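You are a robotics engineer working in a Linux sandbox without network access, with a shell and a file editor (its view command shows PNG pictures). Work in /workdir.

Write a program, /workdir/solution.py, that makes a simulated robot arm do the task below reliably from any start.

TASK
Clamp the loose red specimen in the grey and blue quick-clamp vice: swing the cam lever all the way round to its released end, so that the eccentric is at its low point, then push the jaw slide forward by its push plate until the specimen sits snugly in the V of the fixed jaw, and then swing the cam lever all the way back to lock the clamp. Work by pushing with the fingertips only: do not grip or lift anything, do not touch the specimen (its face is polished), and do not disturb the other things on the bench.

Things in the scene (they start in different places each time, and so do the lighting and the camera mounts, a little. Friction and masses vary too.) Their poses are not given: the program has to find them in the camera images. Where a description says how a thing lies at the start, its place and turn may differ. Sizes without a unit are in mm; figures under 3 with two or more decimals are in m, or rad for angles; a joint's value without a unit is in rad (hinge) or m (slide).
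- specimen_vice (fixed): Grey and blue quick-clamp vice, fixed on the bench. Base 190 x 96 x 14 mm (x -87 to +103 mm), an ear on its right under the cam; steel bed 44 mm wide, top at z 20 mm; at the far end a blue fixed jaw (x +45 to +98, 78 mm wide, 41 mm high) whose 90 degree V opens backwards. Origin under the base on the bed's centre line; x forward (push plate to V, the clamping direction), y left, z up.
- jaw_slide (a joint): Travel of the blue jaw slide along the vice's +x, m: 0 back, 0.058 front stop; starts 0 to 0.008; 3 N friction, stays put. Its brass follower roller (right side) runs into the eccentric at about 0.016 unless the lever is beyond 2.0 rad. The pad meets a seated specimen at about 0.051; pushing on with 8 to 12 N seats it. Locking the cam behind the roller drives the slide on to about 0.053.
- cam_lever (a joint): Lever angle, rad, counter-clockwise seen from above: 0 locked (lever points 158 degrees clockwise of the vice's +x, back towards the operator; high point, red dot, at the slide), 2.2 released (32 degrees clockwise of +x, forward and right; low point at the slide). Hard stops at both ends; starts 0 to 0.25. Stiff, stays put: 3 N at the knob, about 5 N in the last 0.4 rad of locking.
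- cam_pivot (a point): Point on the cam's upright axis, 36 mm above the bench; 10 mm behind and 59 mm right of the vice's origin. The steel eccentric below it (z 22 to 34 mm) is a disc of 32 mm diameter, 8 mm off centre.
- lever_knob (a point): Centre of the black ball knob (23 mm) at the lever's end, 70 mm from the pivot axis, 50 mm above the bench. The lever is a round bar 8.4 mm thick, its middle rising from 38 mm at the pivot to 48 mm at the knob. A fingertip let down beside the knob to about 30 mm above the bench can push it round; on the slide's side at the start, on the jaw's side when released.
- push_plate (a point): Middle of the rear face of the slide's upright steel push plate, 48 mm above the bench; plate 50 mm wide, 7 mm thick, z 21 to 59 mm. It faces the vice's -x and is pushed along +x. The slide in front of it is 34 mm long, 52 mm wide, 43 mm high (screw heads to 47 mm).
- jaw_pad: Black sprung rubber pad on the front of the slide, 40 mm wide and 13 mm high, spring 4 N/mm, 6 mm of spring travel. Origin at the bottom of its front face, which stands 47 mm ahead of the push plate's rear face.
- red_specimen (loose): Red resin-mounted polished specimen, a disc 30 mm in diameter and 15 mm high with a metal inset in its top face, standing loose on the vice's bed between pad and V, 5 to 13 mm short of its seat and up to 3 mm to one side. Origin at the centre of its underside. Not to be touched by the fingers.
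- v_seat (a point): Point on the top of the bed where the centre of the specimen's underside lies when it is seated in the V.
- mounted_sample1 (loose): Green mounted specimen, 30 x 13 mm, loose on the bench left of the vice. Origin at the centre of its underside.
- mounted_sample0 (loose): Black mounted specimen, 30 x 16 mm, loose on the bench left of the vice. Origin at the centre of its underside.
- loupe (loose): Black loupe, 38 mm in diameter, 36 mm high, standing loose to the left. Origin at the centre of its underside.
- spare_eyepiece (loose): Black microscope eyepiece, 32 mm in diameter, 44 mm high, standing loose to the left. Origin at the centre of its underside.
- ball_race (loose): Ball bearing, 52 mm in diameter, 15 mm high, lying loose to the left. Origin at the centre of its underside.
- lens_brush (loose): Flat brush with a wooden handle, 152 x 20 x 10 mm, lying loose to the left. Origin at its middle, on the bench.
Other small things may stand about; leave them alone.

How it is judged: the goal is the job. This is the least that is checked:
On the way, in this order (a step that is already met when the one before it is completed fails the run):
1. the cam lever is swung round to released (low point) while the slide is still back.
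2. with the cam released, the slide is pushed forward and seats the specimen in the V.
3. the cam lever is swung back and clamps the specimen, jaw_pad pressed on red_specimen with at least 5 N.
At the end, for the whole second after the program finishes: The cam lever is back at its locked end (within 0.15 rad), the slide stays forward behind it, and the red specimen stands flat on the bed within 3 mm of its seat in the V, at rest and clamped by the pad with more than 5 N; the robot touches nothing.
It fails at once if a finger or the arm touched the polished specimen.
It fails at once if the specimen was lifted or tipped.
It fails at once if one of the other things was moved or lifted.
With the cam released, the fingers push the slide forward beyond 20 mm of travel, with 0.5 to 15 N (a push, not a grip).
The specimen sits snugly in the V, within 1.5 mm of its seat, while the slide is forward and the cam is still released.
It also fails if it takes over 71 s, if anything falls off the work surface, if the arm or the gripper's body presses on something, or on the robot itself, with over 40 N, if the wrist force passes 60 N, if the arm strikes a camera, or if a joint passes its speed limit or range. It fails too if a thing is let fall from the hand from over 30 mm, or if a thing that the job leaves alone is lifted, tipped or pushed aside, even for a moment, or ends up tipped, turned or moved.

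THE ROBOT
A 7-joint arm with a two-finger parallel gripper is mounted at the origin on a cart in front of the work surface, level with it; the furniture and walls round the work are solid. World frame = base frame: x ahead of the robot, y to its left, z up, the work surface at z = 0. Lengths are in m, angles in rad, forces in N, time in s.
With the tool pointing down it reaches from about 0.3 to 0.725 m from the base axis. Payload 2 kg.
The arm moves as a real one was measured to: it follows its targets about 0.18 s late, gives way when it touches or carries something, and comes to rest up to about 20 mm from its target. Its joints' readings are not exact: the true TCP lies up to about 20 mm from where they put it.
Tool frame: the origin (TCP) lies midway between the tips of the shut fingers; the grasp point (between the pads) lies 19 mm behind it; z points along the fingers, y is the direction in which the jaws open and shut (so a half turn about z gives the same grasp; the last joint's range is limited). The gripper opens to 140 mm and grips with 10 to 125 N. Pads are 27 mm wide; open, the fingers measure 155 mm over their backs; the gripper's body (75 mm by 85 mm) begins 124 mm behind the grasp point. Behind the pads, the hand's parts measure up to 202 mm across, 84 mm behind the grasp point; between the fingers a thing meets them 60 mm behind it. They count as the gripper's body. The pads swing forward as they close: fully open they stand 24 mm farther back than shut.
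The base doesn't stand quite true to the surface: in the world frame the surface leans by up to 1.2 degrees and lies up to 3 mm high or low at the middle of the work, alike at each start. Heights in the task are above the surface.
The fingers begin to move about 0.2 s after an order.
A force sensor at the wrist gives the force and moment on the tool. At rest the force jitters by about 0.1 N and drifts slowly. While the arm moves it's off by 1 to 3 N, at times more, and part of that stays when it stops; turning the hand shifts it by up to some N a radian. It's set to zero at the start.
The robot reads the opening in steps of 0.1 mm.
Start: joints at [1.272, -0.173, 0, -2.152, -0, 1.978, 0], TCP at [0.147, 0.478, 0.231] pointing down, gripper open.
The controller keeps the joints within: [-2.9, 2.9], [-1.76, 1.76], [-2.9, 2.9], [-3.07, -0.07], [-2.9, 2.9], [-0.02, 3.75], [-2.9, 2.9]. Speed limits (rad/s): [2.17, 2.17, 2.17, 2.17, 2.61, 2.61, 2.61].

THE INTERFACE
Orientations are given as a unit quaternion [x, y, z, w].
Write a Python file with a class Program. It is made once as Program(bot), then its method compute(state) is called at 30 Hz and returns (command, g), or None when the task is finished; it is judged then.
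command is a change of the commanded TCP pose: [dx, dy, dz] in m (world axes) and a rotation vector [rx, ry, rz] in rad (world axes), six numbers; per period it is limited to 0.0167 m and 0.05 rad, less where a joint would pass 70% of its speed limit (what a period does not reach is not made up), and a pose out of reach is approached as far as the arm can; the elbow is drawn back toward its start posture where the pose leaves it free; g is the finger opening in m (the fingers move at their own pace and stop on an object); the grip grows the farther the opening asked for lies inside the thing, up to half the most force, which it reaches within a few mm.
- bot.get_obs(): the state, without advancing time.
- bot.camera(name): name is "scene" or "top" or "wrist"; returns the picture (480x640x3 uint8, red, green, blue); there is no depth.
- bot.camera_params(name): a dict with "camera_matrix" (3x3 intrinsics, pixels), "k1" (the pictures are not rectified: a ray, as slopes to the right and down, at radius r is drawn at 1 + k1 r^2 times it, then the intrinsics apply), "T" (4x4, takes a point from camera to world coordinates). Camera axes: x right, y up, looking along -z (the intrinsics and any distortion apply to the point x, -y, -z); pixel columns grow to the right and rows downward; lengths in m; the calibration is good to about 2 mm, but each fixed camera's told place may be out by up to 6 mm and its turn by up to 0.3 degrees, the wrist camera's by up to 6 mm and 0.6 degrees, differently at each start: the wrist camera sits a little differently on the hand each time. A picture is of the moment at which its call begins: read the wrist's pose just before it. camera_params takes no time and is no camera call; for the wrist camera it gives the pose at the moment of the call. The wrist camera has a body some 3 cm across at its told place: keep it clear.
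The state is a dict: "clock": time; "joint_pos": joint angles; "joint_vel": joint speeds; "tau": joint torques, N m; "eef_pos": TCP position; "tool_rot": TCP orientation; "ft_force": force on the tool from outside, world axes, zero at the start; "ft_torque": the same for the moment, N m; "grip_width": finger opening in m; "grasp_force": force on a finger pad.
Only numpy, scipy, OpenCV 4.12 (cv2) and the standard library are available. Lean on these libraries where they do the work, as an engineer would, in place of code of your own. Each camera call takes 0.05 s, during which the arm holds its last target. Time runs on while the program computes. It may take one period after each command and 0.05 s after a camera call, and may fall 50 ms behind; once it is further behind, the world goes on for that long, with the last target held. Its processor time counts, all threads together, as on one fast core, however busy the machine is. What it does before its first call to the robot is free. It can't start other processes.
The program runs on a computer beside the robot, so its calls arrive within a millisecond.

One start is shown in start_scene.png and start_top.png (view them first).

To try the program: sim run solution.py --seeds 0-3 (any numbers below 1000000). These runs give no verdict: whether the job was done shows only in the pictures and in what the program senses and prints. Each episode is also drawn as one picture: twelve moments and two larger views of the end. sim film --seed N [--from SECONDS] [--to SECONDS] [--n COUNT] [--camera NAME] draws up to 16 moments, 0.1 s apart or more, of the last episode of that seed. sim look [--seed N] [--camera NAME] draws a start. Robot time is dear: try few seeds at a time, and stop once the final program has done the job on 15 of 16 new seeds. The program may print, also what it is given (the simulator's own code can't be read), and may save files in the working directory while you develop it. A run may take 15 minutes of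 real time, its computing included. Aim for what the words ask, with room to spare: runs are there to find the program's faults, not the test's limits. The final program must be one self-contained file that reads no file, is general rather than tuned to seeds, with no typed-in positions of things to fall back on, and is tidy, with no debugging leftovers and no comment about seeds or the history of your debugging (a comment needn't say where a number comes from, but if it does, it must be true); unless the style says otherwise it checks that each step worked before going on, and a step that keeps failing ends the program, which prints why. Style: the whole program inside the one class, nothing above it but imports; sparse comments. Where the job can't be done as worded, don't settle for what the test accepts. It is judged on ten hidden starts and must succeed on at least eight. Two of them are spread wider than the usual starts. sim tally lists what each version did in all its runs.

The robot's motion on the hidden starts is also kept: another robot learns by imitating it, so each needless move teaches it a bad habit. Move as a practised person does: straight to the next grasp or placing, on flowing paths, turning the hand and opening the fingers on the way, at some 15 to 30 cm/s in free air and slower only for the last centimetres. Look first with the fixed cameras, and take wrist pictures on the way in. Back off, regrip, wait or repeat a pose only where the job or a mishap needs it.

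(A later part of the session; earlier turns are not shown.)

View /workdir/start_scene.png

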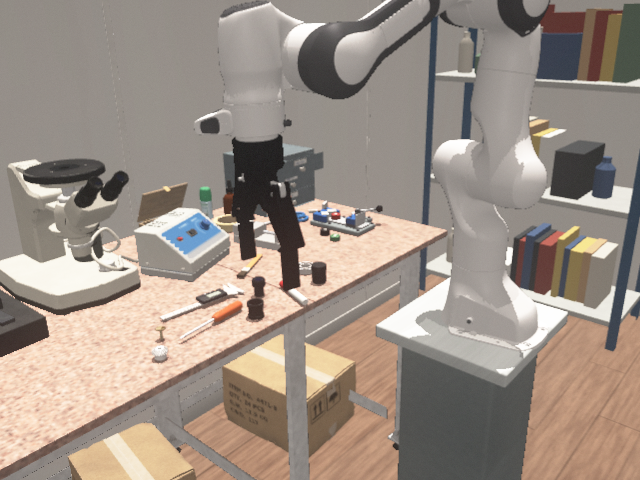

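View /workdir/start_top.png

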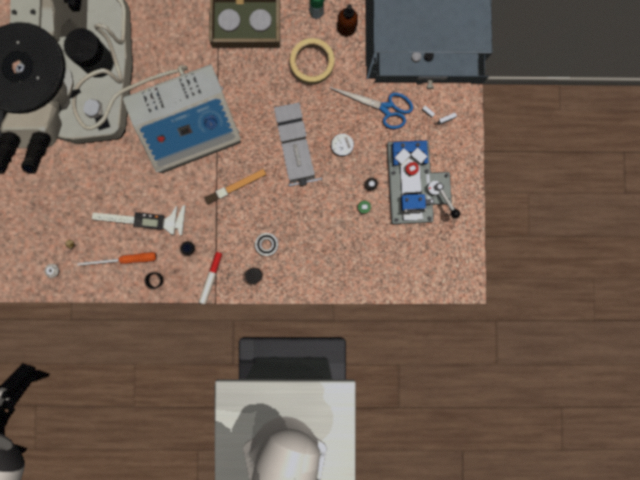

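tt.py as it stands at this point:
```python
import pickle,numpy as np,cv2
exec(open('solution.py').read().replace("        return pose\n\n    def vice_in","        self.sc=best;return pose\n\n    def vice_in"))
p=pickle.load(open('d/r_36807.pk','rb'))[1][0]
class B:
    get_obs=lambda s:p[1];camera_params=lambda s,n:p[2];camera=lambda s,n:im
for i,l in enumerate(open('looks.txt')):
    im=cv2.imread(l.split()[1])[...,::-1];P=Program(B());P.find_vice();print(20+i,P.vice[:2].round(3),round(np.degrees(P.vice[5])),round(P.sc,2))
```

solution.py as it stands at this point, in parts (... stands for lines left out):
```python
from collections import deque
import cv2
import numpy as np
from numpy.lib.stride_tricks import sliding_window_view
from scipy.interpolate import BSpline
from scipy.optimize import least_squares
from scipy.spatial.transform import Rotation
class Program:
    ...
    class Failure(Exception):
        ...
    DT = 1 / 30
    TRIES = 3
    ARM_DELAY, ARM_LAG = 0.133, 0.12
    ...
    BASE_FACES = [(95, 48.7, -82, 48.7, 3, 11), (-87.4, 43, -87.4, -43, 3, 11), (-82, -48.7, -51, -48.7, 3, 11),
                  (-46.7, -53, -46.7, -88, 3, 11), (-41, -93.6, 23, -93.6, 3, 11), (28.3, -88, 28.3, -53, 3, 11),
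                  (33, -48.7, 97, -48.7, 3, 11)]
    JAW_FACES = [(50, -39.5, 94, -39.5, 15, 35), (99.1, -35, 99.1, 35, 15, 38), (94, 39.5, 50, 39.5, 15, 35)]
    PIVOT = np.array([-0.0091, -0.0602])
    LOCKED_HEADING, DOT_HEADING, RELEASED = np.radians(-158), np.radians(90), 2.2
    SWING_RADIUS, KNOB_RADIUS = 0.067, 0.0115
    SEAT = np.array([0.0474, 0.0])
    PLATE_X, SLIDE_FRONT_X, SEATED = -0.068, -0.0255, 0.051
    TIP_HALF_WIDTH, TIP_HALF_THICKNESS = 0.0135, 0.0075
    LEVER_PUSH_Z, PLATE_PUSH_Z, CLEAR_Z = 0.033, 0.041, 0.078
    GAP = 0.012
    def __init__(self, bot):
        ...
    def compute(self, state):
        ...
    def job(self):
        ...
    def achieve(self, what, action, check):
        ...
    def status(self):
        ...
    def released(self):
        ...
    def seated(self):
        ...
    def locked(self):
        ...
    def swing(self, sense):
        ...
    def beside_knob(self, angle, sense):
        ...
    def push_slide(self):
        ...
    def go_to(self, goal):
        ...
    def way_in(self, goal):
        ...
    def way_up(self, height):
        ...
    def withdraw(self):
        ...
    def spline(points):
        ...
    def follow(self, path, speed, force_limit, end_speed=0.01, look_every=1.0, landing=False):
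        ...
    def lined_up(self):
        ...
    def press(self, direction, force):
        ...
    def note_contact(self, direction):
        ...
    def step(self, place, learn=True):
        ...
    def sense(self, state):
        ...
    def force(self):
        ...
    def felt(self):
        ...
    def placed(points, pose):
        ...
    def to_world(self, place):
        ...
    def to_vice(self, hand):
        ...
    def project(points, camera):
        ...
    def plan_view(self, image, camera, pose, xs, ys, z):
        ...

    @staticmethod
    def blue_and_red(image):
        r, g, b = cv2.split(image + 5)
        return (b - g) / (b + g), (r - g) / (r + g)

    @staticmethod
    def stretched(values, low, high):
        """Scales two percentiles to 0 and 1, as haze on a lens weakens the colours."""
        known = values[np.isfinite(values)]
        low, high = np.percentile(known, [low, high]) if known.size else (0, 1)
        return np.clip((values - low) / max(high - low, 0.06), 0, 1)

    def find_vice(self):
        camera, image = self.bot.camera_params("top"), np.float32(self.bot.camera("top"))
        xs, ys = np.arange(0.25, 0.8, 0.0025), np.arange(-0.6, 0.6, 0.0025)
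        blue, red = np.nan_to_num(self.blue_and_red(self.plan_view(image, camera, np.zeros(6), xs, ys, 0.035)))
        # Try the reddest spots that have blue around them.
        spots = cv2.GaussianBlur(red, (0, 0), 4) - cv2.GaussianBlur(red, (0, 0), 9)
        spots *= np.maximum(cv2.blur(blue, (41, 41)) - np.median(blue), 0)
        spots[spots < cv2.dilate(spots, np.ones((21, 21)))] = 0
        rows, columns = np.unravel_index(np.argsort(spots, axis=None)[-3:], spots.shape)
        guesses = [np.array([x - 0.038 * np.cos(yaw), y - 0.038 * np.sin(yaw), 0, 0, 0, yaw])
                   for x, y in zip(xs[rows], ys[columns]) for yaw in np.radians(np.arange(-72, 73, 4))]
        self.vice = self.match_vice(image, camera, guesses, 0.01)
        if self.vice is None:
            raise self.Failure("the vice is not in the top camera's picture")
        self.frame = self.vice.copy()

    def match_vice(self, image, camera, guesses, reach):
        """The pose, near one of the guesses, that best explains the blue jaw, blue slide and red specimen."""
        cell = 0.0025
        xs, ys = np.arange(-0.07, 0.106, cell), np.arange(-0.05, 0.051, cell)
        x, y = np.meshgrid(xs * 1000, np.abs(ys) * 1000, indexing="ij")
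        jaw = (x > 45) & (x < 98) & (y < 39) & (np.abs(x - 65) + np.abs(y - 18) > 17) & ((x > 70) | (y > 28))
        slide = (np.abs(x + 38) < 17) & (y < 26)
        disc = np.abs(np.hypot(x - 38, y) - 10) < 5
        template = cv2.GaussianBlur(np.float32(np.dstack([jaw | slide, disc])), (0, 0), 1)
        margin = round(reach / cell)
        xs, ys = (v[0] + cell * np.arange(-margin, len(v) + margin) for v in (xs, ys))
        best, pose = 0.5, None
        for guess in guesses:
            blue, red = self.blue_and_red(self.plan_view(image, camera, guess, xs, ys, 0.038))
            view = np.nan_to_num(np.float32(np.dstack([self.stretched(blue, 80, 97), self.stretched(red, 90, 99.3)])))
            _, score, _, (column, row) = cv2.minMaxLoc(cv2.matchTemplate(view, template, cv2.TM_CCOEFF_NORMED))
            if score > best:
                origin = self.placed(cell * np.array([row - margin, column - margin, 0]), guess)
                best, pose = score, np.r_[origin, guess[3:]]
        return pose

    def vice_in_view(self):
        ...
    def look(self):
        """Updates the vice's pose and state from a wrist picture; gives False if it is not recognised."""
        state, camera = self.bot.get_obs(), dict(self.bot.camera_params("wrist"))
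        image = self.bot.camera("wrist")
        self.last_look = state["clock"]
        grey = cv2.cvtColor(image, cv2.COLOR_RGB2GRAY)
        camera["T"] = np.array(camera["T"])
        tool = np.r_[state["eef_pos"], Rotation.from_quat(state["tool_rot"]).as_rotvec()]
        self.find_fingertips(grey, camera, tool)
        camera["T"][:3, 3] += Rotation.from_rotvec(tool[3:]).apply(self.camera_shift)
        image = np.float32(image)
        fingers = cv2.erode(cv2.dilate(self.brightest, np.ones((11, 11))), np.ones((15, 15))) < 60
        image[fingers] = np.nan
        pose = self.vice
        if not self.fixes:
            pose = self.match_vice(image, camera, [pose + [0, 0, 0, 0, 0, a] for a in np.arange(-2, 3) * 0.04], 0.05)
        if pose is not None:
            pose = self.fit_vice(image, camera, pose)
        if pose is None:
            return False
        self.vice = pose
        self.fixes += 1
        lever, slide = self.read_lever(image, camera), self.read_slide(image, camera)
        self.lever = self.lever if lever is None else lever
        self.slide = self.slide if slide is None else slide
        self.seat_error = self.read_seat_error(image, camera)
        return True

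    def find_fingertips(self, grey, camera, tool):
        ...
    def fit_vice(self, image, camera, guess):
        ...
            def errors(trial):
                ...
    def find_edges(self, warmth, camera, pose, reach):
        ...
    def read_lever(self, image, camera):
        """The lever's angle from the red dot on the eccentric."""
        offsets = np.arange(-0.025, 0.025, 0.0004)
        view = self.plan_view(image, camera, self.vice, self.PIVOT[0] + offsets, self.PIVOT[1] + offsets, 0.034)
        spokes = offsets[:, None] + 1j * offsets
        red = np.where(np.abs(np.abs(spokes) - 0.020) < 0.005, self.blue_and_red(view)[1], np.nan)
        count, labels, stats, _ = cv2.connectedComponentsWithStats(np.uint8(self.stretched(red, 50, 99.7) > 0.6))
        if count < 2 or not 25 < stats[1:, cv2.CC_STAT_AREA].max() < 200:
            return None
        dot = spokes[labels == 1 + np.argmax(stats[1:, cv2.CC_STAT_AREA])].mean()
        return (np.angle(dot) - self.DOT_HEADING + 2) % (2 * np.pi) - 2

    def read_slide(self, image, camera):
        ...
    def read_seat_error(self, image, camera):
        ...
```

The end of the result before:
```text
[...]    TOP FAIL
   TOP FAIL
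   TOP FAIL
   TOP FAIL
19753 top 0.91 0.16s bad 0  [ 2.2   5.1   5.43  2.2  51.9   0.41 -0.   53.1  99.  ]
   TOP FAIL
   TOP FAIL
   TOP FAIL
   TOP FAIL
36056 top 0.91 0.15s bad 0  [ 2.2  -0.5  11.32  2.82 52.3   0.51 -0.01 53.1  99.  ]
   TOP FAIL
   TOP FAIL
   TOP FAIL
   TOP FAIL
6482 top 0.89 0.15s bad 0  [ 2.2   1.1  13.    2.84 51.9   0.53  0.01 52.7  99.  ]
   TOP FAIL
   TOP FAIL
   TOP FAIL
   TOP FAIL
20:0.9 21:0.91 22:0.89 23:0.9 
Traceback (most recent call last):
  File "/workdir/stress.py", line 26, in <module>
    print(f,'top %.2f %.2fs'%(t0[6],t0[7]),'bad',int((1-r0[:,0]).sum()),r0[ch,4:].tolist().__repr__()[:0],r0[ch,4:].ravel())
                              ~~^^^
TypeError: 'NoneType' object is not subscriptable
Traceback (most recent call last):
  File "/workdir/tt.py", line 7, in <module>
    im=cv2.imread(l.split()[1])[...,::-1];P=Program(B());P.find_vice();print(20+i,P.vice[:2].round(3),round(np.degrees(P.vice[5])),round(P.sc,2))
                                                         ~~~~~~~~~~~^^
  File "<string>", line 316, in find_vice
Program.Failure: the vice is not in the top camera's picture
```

```bash
cd /workdir; python3 - <<'E'
s=open('solution.py').read()
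def rep(a,b):
    global s
    assert s.count(a)==1,(a,s.count(a)); s=s.replace(a,b)
a=s.index("        xs, ys = np.arange(0.25, 0.8, 0.0025)");b=s.index("        xs, ys = np.arange(-0.07, 0.106")
s=s[:a]+'''        middle_of_reach = np.array([0.5, 0, 0, 0, 0, 0])
        pose = self.match_vice(image, camera, middle_of_reach, np.radians(np.arange(-60, 61, 6)), 0.45, 0.005)
        if pose is not None:
            pose = self.match_vice(image, camera, pose, np.radians(np.arange(-6, 7, 2)), 0.015, 0.0025)
        if pose is None:
            raise self.Failure("the vice is not in the top camera's picture")
        self.vice, self.frame = pose, pose.copy()

    def match_vice(self, image, camera, around, turns, reach, cell):
        """The pose that best explains the blue jaw, blue slide and red specimen."""
'''+s[b:]
rep("(0, 0), 1)\n","(0, 0), 0.0025 / cell)\n")
a=s.index("        for guess in guesses:");b=s.index("            _, score, _, (column, row)")
s=s[:a]+'''        for turn in turns:
            guess = around + [0, 0, 0, 0, 0, turn]
            view = np.dstack(self.blue_and_red(self.plan_view(image, camera, guess, xs, ys, 0.038)))
            view = np.float32(np.nan_to_num(np.clip(view - [0, 0.12], 0, 0.3)))
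'''+s[b:]
rep("[pose + [0, 0, 0, 0, 0, a] for a in np.arange(-2, 3) * 0.04], 0.05)","pose, np.arange(-2, 3) * 0.04, 0.05, 0.0025)")
rep("def stretched(values, low, high):","def stretched(values, low, high, least=0.06):");rep("max(high - low, 0.06)","max(high - low, least)")
rep("""        count, labels, stats, _ = cv2.connectedComponentsWithStats(np.uint8(self.stretched(red, 50, 99.7) > 0.6))
""","""        count, labels, stats, _ = cv2.connectedComponentsWithStats(np.uint8(self.stretched(red, 50, 99.7, 0.14) > 0.6))
""")
rep("""        return (np.angle(dot) - self.DOT_HEADING + 2) % (2 * np.pi) - 2
""","""        angle = (np.angle(dot) - self.DOT_HEADING + 2) % (2 * np.pi) - 2
        return angle if -0.2 < angle < self.RELEASED + 0.2 and abs(abs(dot) - 0.0204) < 0.0015 else None
""")
open('solution.py','w').write(s)
E
python3 stress.py solution.py 0.45;  python3 tt.py | awk '{printf "%s:%s ",$1,$NF}'
```

```text
36807 top 0.95 0.18s bad 0  [ 2.2   3.1   8.18  2.2  51.9   0.48  0.01 52.7  99.  ]
    top 0.91 0mm bad [] pos [0.21 0.31 0.65] lev 0.00 0.00 sl 0.0 0.4 0.4 seat 0.6
    top 0.93 0mm bad [] pos [0.11 0.12 0.25] lev 0.00 0.00 sl 0.0 0.0 0.0 seat 0.5
    top 0.91 0mm bad [] pos [0.25 0.42 0.53] lev 0.00 0.00 sl 0.0 0.4 0.0 seat 0.5
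    top 0.93 0mm bad [] pos [0.14 0.23 0.55] lev 0.00 0.00 sl 0.0 0.4 0.0 seat 0.4
11956 top 0.92 0.18s bad 0  [ 2.21  1.5  13.    2.2  51.9   0.37 -0.   53.1  99.  ]
    top 0.82 3mm bad [] pos [0.18 0.42 0.74] lev 0.00 0.00 sl 0.0 0.0 0.0 seat 0.3
    top 0.88 0mm bad [] pos [0.25 0.28 0.67] lev 0.00 0.00 sl 0.0 0.4 0.0 seat 0.4
    top 0.88 0mm bad [] pos [0.08 0.19 0.47] lev 0.01 0.01 sl 0.0 0.0 0.0 seat 0.3
    top 0.86 2mm bad [] pos [0.16 0.32 0.74] lev 0.00 0.00 sl 0.0 0.0 0.0 seat 0.3
19753 top 0.93 0.16s bad 0  [ 2.2   5.1   5.43  2.2  51.9   0.41 -0.   53.1  99.  ]
    top 0.91 0mm bad [] pos [0.52 0.75 0.67] lev 0.00 0.00 sl 0.0 0.4 0.0 seat 0.5
    top 0.85 0mm bad [] pos [0.54 0.78 0.59] lev 0.00 0.00 sl 0.0 0.4 0.0 seat 0.4
    top 0.90 0mm bad [] pos [0.43 0.33 0.77] lev 0.00 0.00 sl 0.0 0.4 0.0 seat 0.5
    top 0.91 0mm bad [] pos [0.17 0.32 0.78] lev 0.00 0.00 sl 0.0 0.4 0.0 seat 0.4
36056 top 0.93 0.15s bad 0  [ 2.2  -0.5  11.32  2.2  52.3   0.51 -0.01 53.1  99.  ]
    top 0.89 0mm bad [] pos [0.38 0.81 0.73] lev 0.00 0.00 sl 0.0 0.4 0.0 seat 0.5
    top 0.92 0mm bad [] pos [0.67 0.65 0.35] lev 0.00 0.00 sl 0.0 0.4 0.0 seat 0.5
    top 0.91 0mm bad [] pos [0.71 0.85 0.73] lev 0.00 0.00 sl 0.0 0.4 0.0 seat 0.5
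    top 0.89 0mm bad [] pos [0.67 0.8  0.61] lev 0.00 0.00 sl 0.0 0.4 0.0 seat 0.5
6482 top 0.90 0.17s bad 0  [ 2.2   1.1  13.    2.2  51.9   0.53  0.01 52.7  99.  ]
    top 0.90 2mm bad [] pos [0.56 0.58 0.25] lev 0.00 0.00 sl 0.4 0.4 0.0 seat 0.6
    top 0.85 2mm bad [] pos [0.52 0.56 0.24] lev 0.00 0.00 sl 0.0 0.0 0.0 seat 0.5
    top 0.85 2mm bad [] pos [0.59 0.54 0.52] lev 0.00 0.00 sl 0.4 0.4 0.0 seat 0.6
    top 0.89 2mm bad [] pos [1.07 0.47 4.85] lev 0.01 0.00 sl 0.4 0.8 0.0 seat 0.7
39930 top 0.92 0.19s bad 0  [ 2.2  -1.7  10.69  2.2  51.5   0.58  0.   52.7  99.  ]
    top 0.90 0mm bad [] pos [0.67 0.53 0.75] lev 0.00 0.00 sl 0.0 0.0 0.0 seat 0.6
    top 0.87 0mm bad [] pos [0.53 0.67 0.39] lev 0.00 0.00 sl 0.0 0.0 0.0 seat 0.5
    top 0.90 0mm bad [] pos [0.65 0.53 0.68] lev 0.00 0.00 sl 0.0 0.0 0.0 seat 0.5
    top 0.83 0mm bad [] pos [0.54 0.65 0.65] lev 0.00 0.00 sl 0.0 0.0 0.0 seat 0.5
21663 top 0.92 0.17s bad 0  [ 2.2   4.7   8.63  2.2  51.9   0.46  0.   52.7  99.  ]
    top 0.80 2mm bad [] pos [0.08 0.09 0.32] lev 0.00 0.00 sl 0.0 0.0 0.0 seat 0.4
    top 0.90 0mm bad [] pos [0.12 0.24 0.4 ] lev 0.00 0.00 sl 0.0 0.4 0.0 seat 0.4
    top 0.90 0mm bad [] pos [0.26 0.34 0.65] lev 0.00 0.00 sl 0.0 0.4 0.0 seat 0.5
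    top 0.86 0mm bad [] pos [0.39 0.71 1.73] lev 0.00 0.00 sl 0.0 0.4 0.0 seat 0.4
36923 top 0.93 0.20s bad 0  [ 2.2   5.5   7.26  2.2  51.5   0.44 -0.01 53.1  99.  ]
    top 0.90 0mm bad [] pos [0.47 0.59 0.88] lev 0.00 0.00 sl 0.0 0.0 0.0 seat 0.6
    top 0.92 0mm bad [] pos [0.55 0.56 0.49] lev 0.00 0.00 sl 0.0 0.0 0.0 seat 0.4
    top 0.92 0mm bad [] pos [0.75 0.62 0.76] lev 0.00 0.00 sl 0.0 0.0 0.0 seat 0.5
    top 0.87 0mm bad [] pos [0.21 0.24 0.53] lev 0.00 0.00 sl 0.0 0.0 0.0 seat 0.5
20:0.92 21:0.93 22:0.9 23:0.9 24:0.94 25:0.88 26:0.92 27:0.86 28:0.9 29:0.91 30:0.94 31:0.92 32:0.93 33:0.94 34:0.91 35:0.9 36:0.94 37:0.92 38:0.91 39:0.92 40:0.91 41:0.92 42:0.9 43:0.91 44:0.93 45:0.93 46:0.91 47:0.92 48:0.91 49:0.91 50:0.9
```

```bash
cd /workdir; python3 stress.py solution.py 0.62 | grep -v "^[0-9]"; awk 'length>120' solution.py; sim run solution.py --seeds 1007,23,49,56
```

```text
    top 0.89 0mm bad [] pos [0.37 0.31 2.87] lev 0.01 0.01 sl 0.0 1.2 0.4 seat 1.7
    top 0.92 0mm bad [] pos [0.14 0.18 0.25] lev 0.00 0.00 sl 0.0 0.0 0.0 seat 0.5
    top 0.89 3mm bad [] pos [0.35 0.63 0.91] lev 0.00 0.00 sl 0.0 0.4 0.0 seat 0.5
    top 0.91 0mm bad [] pos [0.2  0.35 0.76] lev 0.00 0.00 sl 0.0 0.4 0.0 seat 0.4
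    top 0.72 3mm bad [] pos [0.26 0.46 0.94] lev 0.00 0.00 sl 0.0 0.0 0.0 seat 0.3
    top 0.85 2mm bad [] pos [0.28 0.29 1.86] lev 0.00 0.01 sl 0.0 0.0 0.0 seat 0.3
    top 0.81 3mm bad [] pos [0.12 0.23 0.61] lev 0.00 0.01 sl 0.0 0.0 0.0 seat 0.3
    top 0.80 3mm bad [] pos [0.25 0.4  0.82] lev 0.00 0.00 sl 0.0 0.0 0.0 seat 0.4
    top 0.85 0mm bad [] pos [1.1  0.81 0.82] lev 0.00 0.00 sl 0.0 0.4 0.0 seat 0.3
    top 0.72 0mm bad [] pos [0.5  0.85 0.85] lev 0.00 0.00 sl 0.0 0.4 0.0 seat 0.5
    top 0.89 0mm bad [] pos [1.06 0.34 4.52] lev 0.01 0.00 sl 0.0 2.4 0.0 seat 2.6
    top 0.88 0mm bad [] pos [0.14 0.53 1.53] lev 0.00 0.00 sl 0.0 0.4 0.0 seat 0.4
    top 0.84 0mm bad [] pos [0.46 0.98 0.98] lev 0.00 0.00 sl 0.0 0.4 0.0 seat 0.5
    top 0.90 0mm bad [] pos [4.16 2.78 0.55] lev 0.00 0.00 sl 0.0 0.4 0.0 seat 0.6
    top 0.90 0mm bad [] pos [0.74 0.98 0.93] lev 0.00 0.01 sl 0.0 0.8 0.0 seat 0.5
    top 0.86 0mm bad [] pos [0.7  0.91 0.96] lev 0.00 0.00 sl 0.0 0.4 0.0 seat 0.5
    top 0.89 2mm bad [] pos [0.65 0.58 0.32] lev 0.00 0.00 sl 0.4 0.4 0.0 seat 0.6
    top 0.80 2mm bad [] pos [0.5  0.31 0.32] lev 0.00 0.00 sl 0.4 0.0 0.0 seat 0.5
    top 0.80 2mm bad [] pos [0.75 0.79 0.69] lev 0.00 0.00 sl 0.4 0.4 0.0 seat 0.7
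    top 0.88 2mm bad [] pos [1.03 1.03 3.75] lev 0.00 0.00 sl 0.4 2.0 0.0 seat 2.6
    top 0.88 0mm bad [] pos [0.7  0.51 1.52] lev 0.00 0.00 sl 0.0 0.0 0.0 seat 0.6
    top 0.82 3mm bad [] pos [0.56 0.55 0.5 ] lev 0.00 0.00 sl 0.0 0.0 0.0 seat 0.5
    top 0.89 0mm bad [] pos [0.7  0.56 1.18] lev 0.00 0.00 sl 0.0 0.0 0.0 seat 0.5
    top 0.72 3mm bad [] pos [0.57 0.62 0.84] lev 0.00 0.00 sl 0.0 0.0 0.0 seat 0.4
    top 0.67 3mm bad [] pos [0.11 0.13 0.42] lev 0.00 0.00 sl 0.0 0.0 0.0 seat 0.4
    top 0.87 0mm bad [] pos [0.13 0.3  0.59] lev 0.00 0.00 sl 0.0 0.4 0.0 seat 0.4
    top 0.87 0mm bad [] pos [0.24 0.29 0.78] lev 0.00 0.00 sl 0.4 0.4 0.0 seat 0.5
    top 0.76 3mm bad [] pos [0.5  0.95 2.24] lev 0.00 0.00 sl 0.0 0.4 0.0 seat 0.4
    top 0.86 0mm bad [] pos [0.58 0.71 1.4 ] lev 0.00 0.00 sl 0.0 0.0 0.0 seat 0.6
    top 0.89 0mm bad [] pos [0.54 0.55 0.65] lev 0.00 0.00 sl 0.0 0.0 0.0 seat 0.5
    top 0.89 0mm bad [] pos [0.51 0.6  2.02] lev 0.01 0.00 sl 0.0 0.4 0.0 seat 1.1
    top 0.78 0mm bad [] pos [0.64 0.68 0.66] lev 0.00 0.00 sl 0.0 0.0 0.0 seat 0.7
seed 1007: ran (18.95 s, 0.15 s of it while the program computed)
  peaks (forces smoothed over 0.04 s; joint_speed as a share of its limit): {'wrist_N': 11.17, 'joint_speed': 0.61}
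  printed:
    Step 'release the cam' worked: lever 2.20 rad, slide 5.5 mm, specimen 9.1 mm from its seat.
    Step 'seat the specimen' worked: lever 2.20 rad, slide 51.9 mm, specimen 0.5 mm from its seat.
    Step 'lock the cam' worked: lever 0.00 rad, slide 52.7 mm.
    Done: the specimen is seated and the cam is locked.
seed 23: ran (19.18 s, 0.15 s of it while the program computed)
  peaks (forces smoothed over 0.04 s; joint_speed as a share of its limit): {'wrist_N': 10.41, 'joint_speed': 0.6}
  printed:
    Step 'release the cam' worked: lever 2.20 rad, slide 5.1 mm, specimen 8.4 mm from its seat.
    Step 'seat the specimen' worked: lever 2.20 rad, slide 51.9 mm, specimen 0.4 mm from its seat.
    Step 'lock the cam' worked: lever -0.00 rad, slide 53.1 mm.
    Done: the specimen is seated and the cam is locked.
seed 49: ran (18.99 s, 0.16 s of it while the program computed)
  peaks (forces smoothed over 0.04 s; joint_speed as a share of its limit): {'wrist_N': 9.88, 'joint_speed': 0.55}
  printed:
    Step 'release the cam' worked: lever 2.20 rad, slide -0.5 mm, specimen 8.5 mm from its seat.
    Step 'seat the specimen' worked: lever 2.20 rad, slide 51.9 mm, specimen 0.2 mm from its seat.
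    Step 'lock the cam' worked: lever -0.01 rad, slide 53.1 mm.
    Done: the specimen is seated and the cam is locked.
seed 56: ran (18.89 s, 0.16 s of it while the program computed)
  peaks (forces smoothed over 0.04 s; joint_speed as a share of its limit): {'wrist_N': 10.49, 'joint_speed': 0.55}
  printed:
    Step 'release the cam' worked: lever 2.20 rad, slide 5.9 mm, specimen 9.1 mm from its seat.
    Step 'seat the specimen' worked: lever 2.20 rad, slide 51.5 mm, specimen 0.3 mm from its seat.
    Step 'lock the cam' worked: lever 0.00 rad, slide 53.1 mm.
    Done: the specimen is seated and the cam is locked.
seed 23 drawn, picture: /workdir/pics/film_28_23.png
seed 49 drawn, picture: /workdir/pics/film_28_49.png
seed 56 drawn, picture: /workdir/pics/film_28_56.png
seed 1007 drawn, picture: /workdir/pics/film_28_1007.png
4 run
```

```bash
cd /workdir; sim run solution.py --seeds 2000-2007 | grep -v drawn; sim run solution.py --seeds 2008-2015 | grep -v "drawn"; sim tally; ls pics | grep _20
```

```text
seed 2000: ran (19.01 s, 0.17 s of it while the program computed)
  peaks (forces smoothed over 0.04 s; joint_speed as a share of its limit): {'wrist_N': 11.09, 'joint_speed': 0.6}
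  printed:
    Step 'release the cam' worked: lever 2.20 rad, slide 0.3 mm, specimen 8.1 mm from its seat.
    Step 'seat the specimen' worked: lever 2.20 rad, slide 51.9 mm, specimen 0.5 mm from its seat.
    Step 'lock the cam' worked: lever 0.01 rad, slide 52.7 mm.
    Done: the specimen is seated and the cam is locked.
seed 2001: ran (19.09 s, 0.16 s of it while the program computed)
  peaks (forces smoothed over 0.04 s; joint_speed as a share of its limit): {'wrist_N': 10.47, 'joint_speed': 0.58}
  printed:
    Step 'release the cam' worked: lever 2.21 rad, slide 1.5 mm, specimen 8.4 mm from its seat.
    Step 'seat the specimen' worked: lever 2.20 rad, slide 52.3 mm, specimen 0.3 mm from its seat.
    Step 'lock the cam' worked: lever -0.00 rad, slide 53.1 mm.
    Done: the specimen is seated and the cam is locked.
seed 2002: ran (19.06 s, 0.16 s of it while the program computed)
  peaks (forces smoothed over 0.04 s; joint_speed as a share of its limit): {'wrist_N': 10.69, 'joint_speed': 0.62}
  printed:
    Step 'release the cam' worked: lever 2.20 rad, slide 0.7 mm, specimen 8.1 mm from its seat.
    Step 'seat the specimen' worked: lever 2.20 rad, slide 51.9 mm, specimen 0.5 mm from its seat.
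    Step 'lock the cam' worked: lever -0.00 rad, slide 52.7 mm.
    Done: the specimen is seated and the cam is locked.
seed 2003: ran (20.0 s, 0.15 s of it while the program computed)
  peaks (forces smoothed over 0.04 s; joint_speed as a share of its limit): {'wrist_N': 10.42, 'joint_speed': 0.55}
  printed:
    Step 'release the cam' worked: lever 2.20 rad, slide 5.5 mm, specimen 5.7 mm from its seat.
    Step 'seat the specimen' worked: lever 2.20 rad, slide 51.5 mm, specimen 0.4 mm from its seat.
    Step 'lock the cam' worked: lever -0.00 rad, slide 52.7 mm.
    Done: the specimen is seated and the cam is locked.
seed 2004: ran (20.34 s, 0.16 s of it while the program computed)
  peaks (forces smoothed over 0.04 s; joint_speed as a share of its limit): {'wrist_N': 10.44, 'joint_speed': 0.61}
  printed:
    Step 'release the cam' worked: lever 2.20 rad, slide -1.3 mm, specimen 9.2 mm from its seat.
    Step 'seat the specimen' worked: lever 2.20 rad, slide 51.9 mm, specimen 0.4 mm from its seat.
    Step 'lock the cam' worked: lever -0.00 rad, slide 52.7 mm.
    Done: the specimen is seated and the cam is locked.
seed 2005: ran (18.74 s, 0.14 s of it while the program computed)
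  peaks (forces smoothed over 0.04 s; joint_speed as a share of its limit): {'wrist_N': 10.4, 'joint_speed': 0.56}
  printed:
    Step 'release the cam' worked: lever 2.20 rad, slide -0.9 mm, specimen 13.2 mm from its seat.
    Step 'seat the specimen' worked: lever 2.20 rad, slide 51.9 mm, specimen 0.4 mm from its seat.
    Step 'lock the cam' worked: lever 0.00 rad, slide 53.1 mm.
    Done: the specimen is seated and the cam is locked.
seed 2006: ran (18.85 s, 0.15 s of it while the program computed)
  peaks (forces smoothed over 0.04 s; joint_speed as a share of its limit): {'wrist_N': 10.15, 'joint_speed': 0.61}
  printed:
    Step 'release the cam' worked: lever 2.20 rad, slide 0.3 mm, specimen 11.5 mm from its seat.
    Step 'seat the specimen' worked: lever 2.20 rad, slide 51.9 mm, specimen 0.5 mm from its seat.
    Step 'lock the cam' worked: lever -0.00 rad, slide 52.7 mm.
    Done: the specimen is seated and the cam is locked.
seed 2007: ran (19.72 s, 0.14 s of it while the program computed)
  peaks (forces smoothed over 0.04 s; joint_speed as a share of its limit): {'wrist_N': 10.56, 'joint_speed': 0.54}
  printed:
    Step 'release the cam' worked: lever 2.21 rad, slide -0.1 mm, specimen 11.0 mm from its seat.
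    Step 'seat the specimen' worked: lever 2.20 rad, slide 51.5 mm, specimen 0.5 mm from its seat.
    Step 'lock the cam' worked: lever -0.00 rad, slide 53.1 mm.
    Done: the specimen is seated and the cam is locked.
8 run
seed 2008: ran (19.28 s, 0.15 s of it while the program computed)
  peaks (forces smoothed over 0.04 s; joint_speed as a share of its limit): {'wrist_N': 10.46, 'joint_speed': 0.6}
  printed:
    Step 'release the cam' worked: lever 2.20 rad, slide 3.9 mm, specimen 11.5 mm from its seat.
    Step 'seat the specimen' worked: lever 2.20 rad, slide 51.9 mm, specimen 0.6 mm from its seat.
    Step 'lock the cam' worked: lever 0.01 rad, slide 52.7 mm.
    Done: the specimen is seated and the cam is locked.
seed 2009: ran (18.81 s, 0.14 s of it while the program computed)
  peaks (forces smoothed over 0.04 s; joint_speed as a share of its limit): {'wrist_N': 10.4, 'joint_speed': 0.59}
  printed:
    Step 'release the cam' worked: lever 2.20 rad, slide 5.9 mm, specimen 10.9 mm from its seat.
    Step 'seat the specimen' worked: lever 2.20 rad, slide 51.9 mm, specimen 0.4 mm from its seat.
    Step 'lock the cam' worked: lever -0.00 rad, slide 53.1 mm.
    Done: the specimen is seated and the cam is locked.
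seed 2010: ran (18.97 s, 0.17 s of it while the program computed)
  peaks (forces smoothed over 0.04 s; joint_speed as a share of its limit): {'wrist_N': 10.56, 'joint_speed': 0.58}
  printed:
    Step 'release the cam' worked: lever 2.20 rad, slide 3.9 mm, specimen 6.3 mm from its seat.
    Step 'seat the specimen' worked: lever 2.19 rad, slide 51.1 mm, specimen 0.6 mm from its seat.
    Step 'lock the cam' worked: lever 0.00 rad, slide 52.7 mm.
    Done: the specimen is seated and the cam is locked.
seed 2011: ran (19.07 s, 0.13 s of it while the program computed)
  peaks (forces smoothed over 0.04 s; joint_speed as a share of its limit): {'wrist_N': 10.72, 'joint_speed': 0.59}
  printed:
    Step 'release the cam' worked: lever 2.20 rad, slide 5.5 mm, specimen 8.2 mm from its seat.
    Step 'seat the specimen' worked: lever 2.21 rad, slide 51.9 mm, specimen 0.3 mm from its seat.
    Step 'lock the cam' worked: lever -0.01 rad, slide 53.1 mm.
    Done: the specimen is seated and the cam is locked.
seed 2012: ran (18.55 s, 0.12 s of it while the program computed)
  peaks (forces smoothed over 0.04 s; joint_speed as a share of its limit): {'wrist_N': 9.84, 'joint_speed': 0.61}
  printed:
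    Step 'release the cam' worked: lever 2.20 rad, slide 3.5 mm, specimen 6.8 mm from its seat.
    Step 'seat the specimen' worked: lever 2.18 rad, slide 51.5 mm, specimen 0.6 mm from its seat.
    Step 'lock the cam' worked: lever 0.01 rad, slide 52.7 mm.
    Done: the specimen is seated and the cam is locked.
seed 2013: ran (18.96 s, 0.16 s of it while the program computed)
  peaks (forces smoothed over 0.04 s; joint_speed as a share of its limit): {'wrist_N': 10.37, 'joint_speed': 0.55}
  printed:
    Step 'release the cam' worked: lever 2.20 rad, slide 2.3 mm, specimen 6.6 mm from its seat.
    Step 'seat the specimen' worked: lever 2.20 rad, slide 51.5 mm, specimen 0.4 mm from its seat.
    Step 'lock the cam' worked: lever -0.01 rad, slide 53.1 mm.
    Done: the specimen is seated and the cam is locked.
seed 2014: ran (19.03 s, 0.17 s of it while the program computed)
  peaks (forces smoothed over 0.04 s; joint_speed as a share of its limit): {'wrist_N': 10.38, 'joint_speed': 0.58}
  printed:
    Step 'release the cam' worked: lever 2.20 rad, slide 1.1 mm, specimen 7.6 mm from its seat.
    Step 'seat the specimen' worked: lever 2.20 rad, slide 51.5 mm, specimen 0.5 mm from its seat.
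    Step 'lock the cam' worked: lever -0.00 rad, slide 52.7 mm.
    Done: the specimen is seated and the cam is locked.
seed 2015: ran (20.18 s, 0.13 s of it while the program computed)
  peaks (forces smoothed over 0.04 s; joint_speed as a share of its limit): {'wrist_N': 10.32, 'joint_speed': 0.57}
  printed:
    Step 'release the cam' worked: lever 2.20 rad, slide 4.7 mm, specimen 12.2 mm from its seat.
    Step 'seat the specimen' worked: lever 2.20 rad, slide 51.9 mm, specimen 0.4 mm from its seat.
    Step 'lock the cam' worked: lever -0.00 rad, slide 53.1 mm.
    Done: the specimen is seated and the cam is locked.
8 run
version 1, p0.py: 1 runs, on seeds 0; peak wrist force 0 N, highest fall 0 mm, largest shift of a thing to be left alone 0 mm
version 2, p1.py: 2 runs, on seeds 0-1; peak wrist force 1 N, highest fall 0 mm, largest shift of a thing to be left alone 0 mm
version 3, dev.py: 1 runs, on seeds 1; peak wrist force 10 N, highest fall 0 mm, largest shift of a thing to be left alone 0 mm
version 4, dev.py: 2 runs, on seeds 0-1; peak wrist force 10 N, highest fall 0 mm, largest shift of a thing to be left alone 0 mm
version 5, dev.py: 4 runs, on seeds 2-5; peak wrist force 11 N, highest fall 0 mm, largest shift of a thing to be left alone 0 mm
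version 6, dev.py: 4 runs, on seeds 3,5-7; peak wrist force 11 N, highest fall 0 mm, largest shift of a thing to be left alone 0 mm
version 7, devA.py: 1 runs, on seeds 28; peak wrist force 11 N, highest fall 0 mm, largest shift of a thing to be left alone 0 mm
version 8, devB.py: 1 runs, on seeds 37; peak wrist force 21 N, highest fall 0 mm, largest shift of a thing to be left alone 0 mm
version 9, solution.py: 8 runs, on seeds 1000-1007; peak wrist force 11 N, highest fall 0 mm, largest shift of a thing to be left alone 0 mm
version 10, solution.py as it stands: 20 runs, on seeds 23,49,56,1007,2000-2015; peak wrist force 11 N, highest fall 0 mm, largest shift of a thing to be left alone 0 mm
film_36_2000.png
film_36_2001.png
film_36_2002.png
film_36_2003.png
film_36_2004.png
film_36_2005.png
film_36_2006.png
film_36_2007.png
film_44_2008.png
film_44_2009.png
film_44_2010.png
film_44_2011.png
film_44_2012.png
film_44_2013.png
film_44_2014.png
film_44_2015.png
look_20.png
```

```bash
cd /workdir; python3 -c "
import cv2,glob,numpy as np
f=sorted(glob.glob('pics/film_*_20??.png'),key=lambda s:s[-8:])
im=[cv2.imread(x)[675:975,80:440] for x in f]
cv2.imwrite('m.png',np.vstack([np.hstack(im[i:i+4]) for i in range(0,16,4)]))"; grep -n "db[a-z]\b\|open(\|seed" solution.py
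```

View /workdir/m.png

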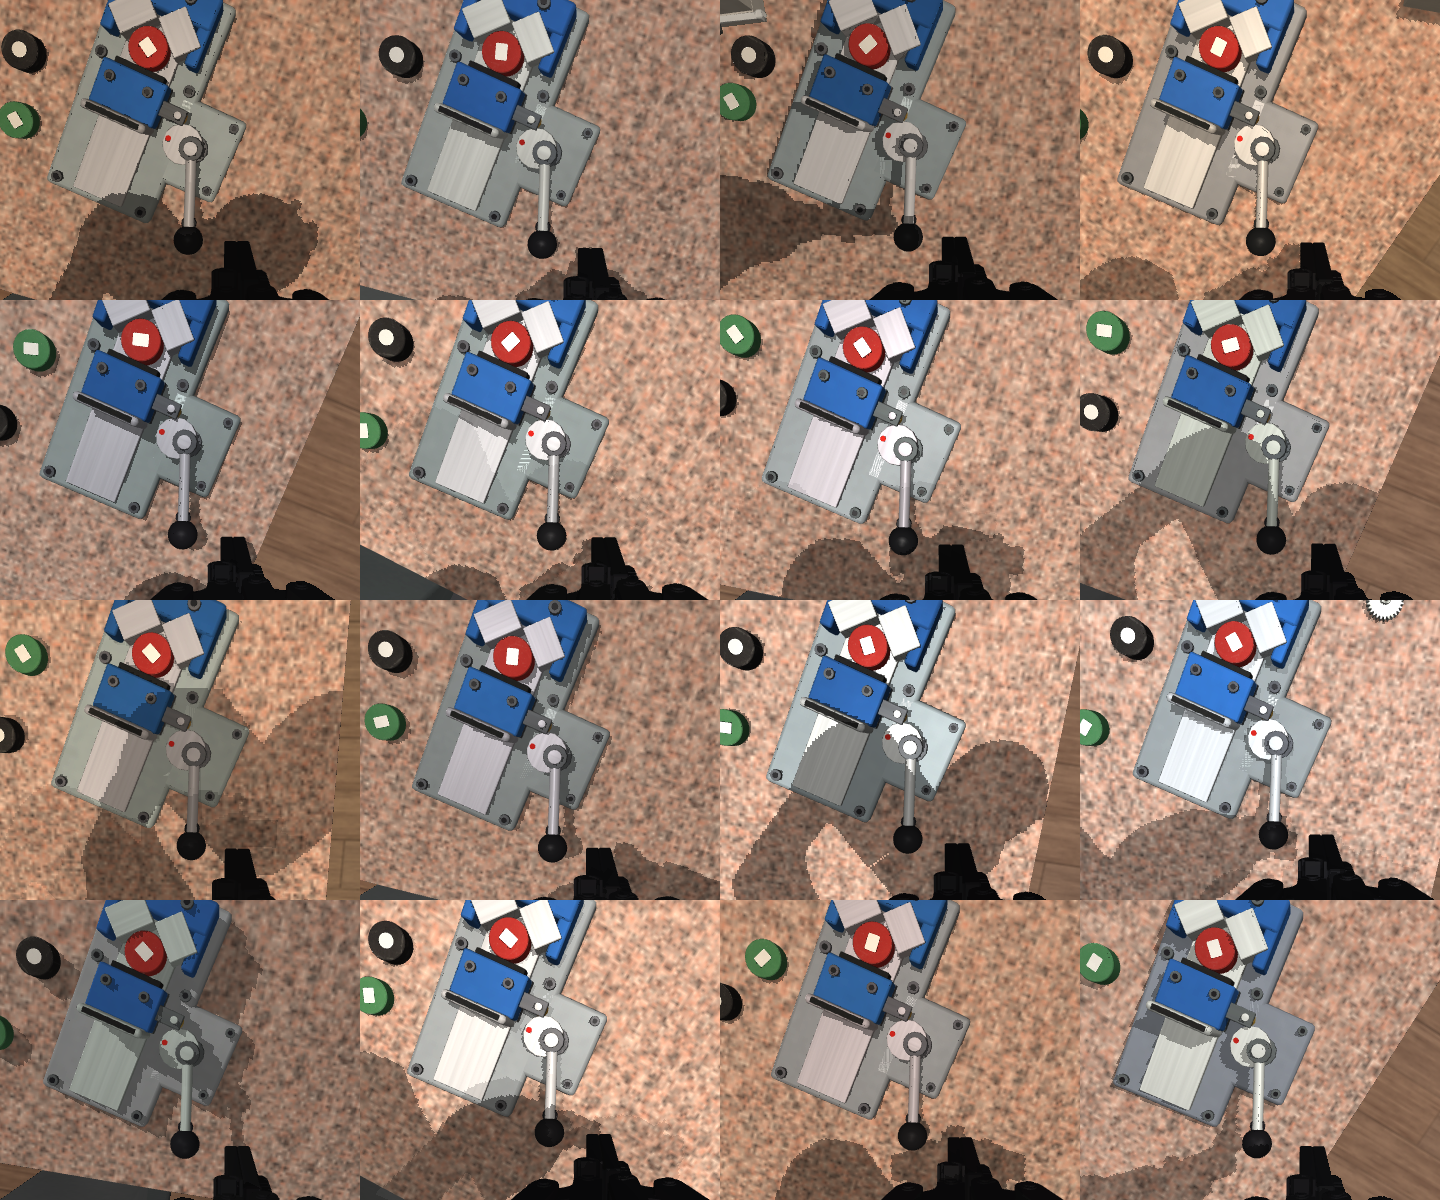

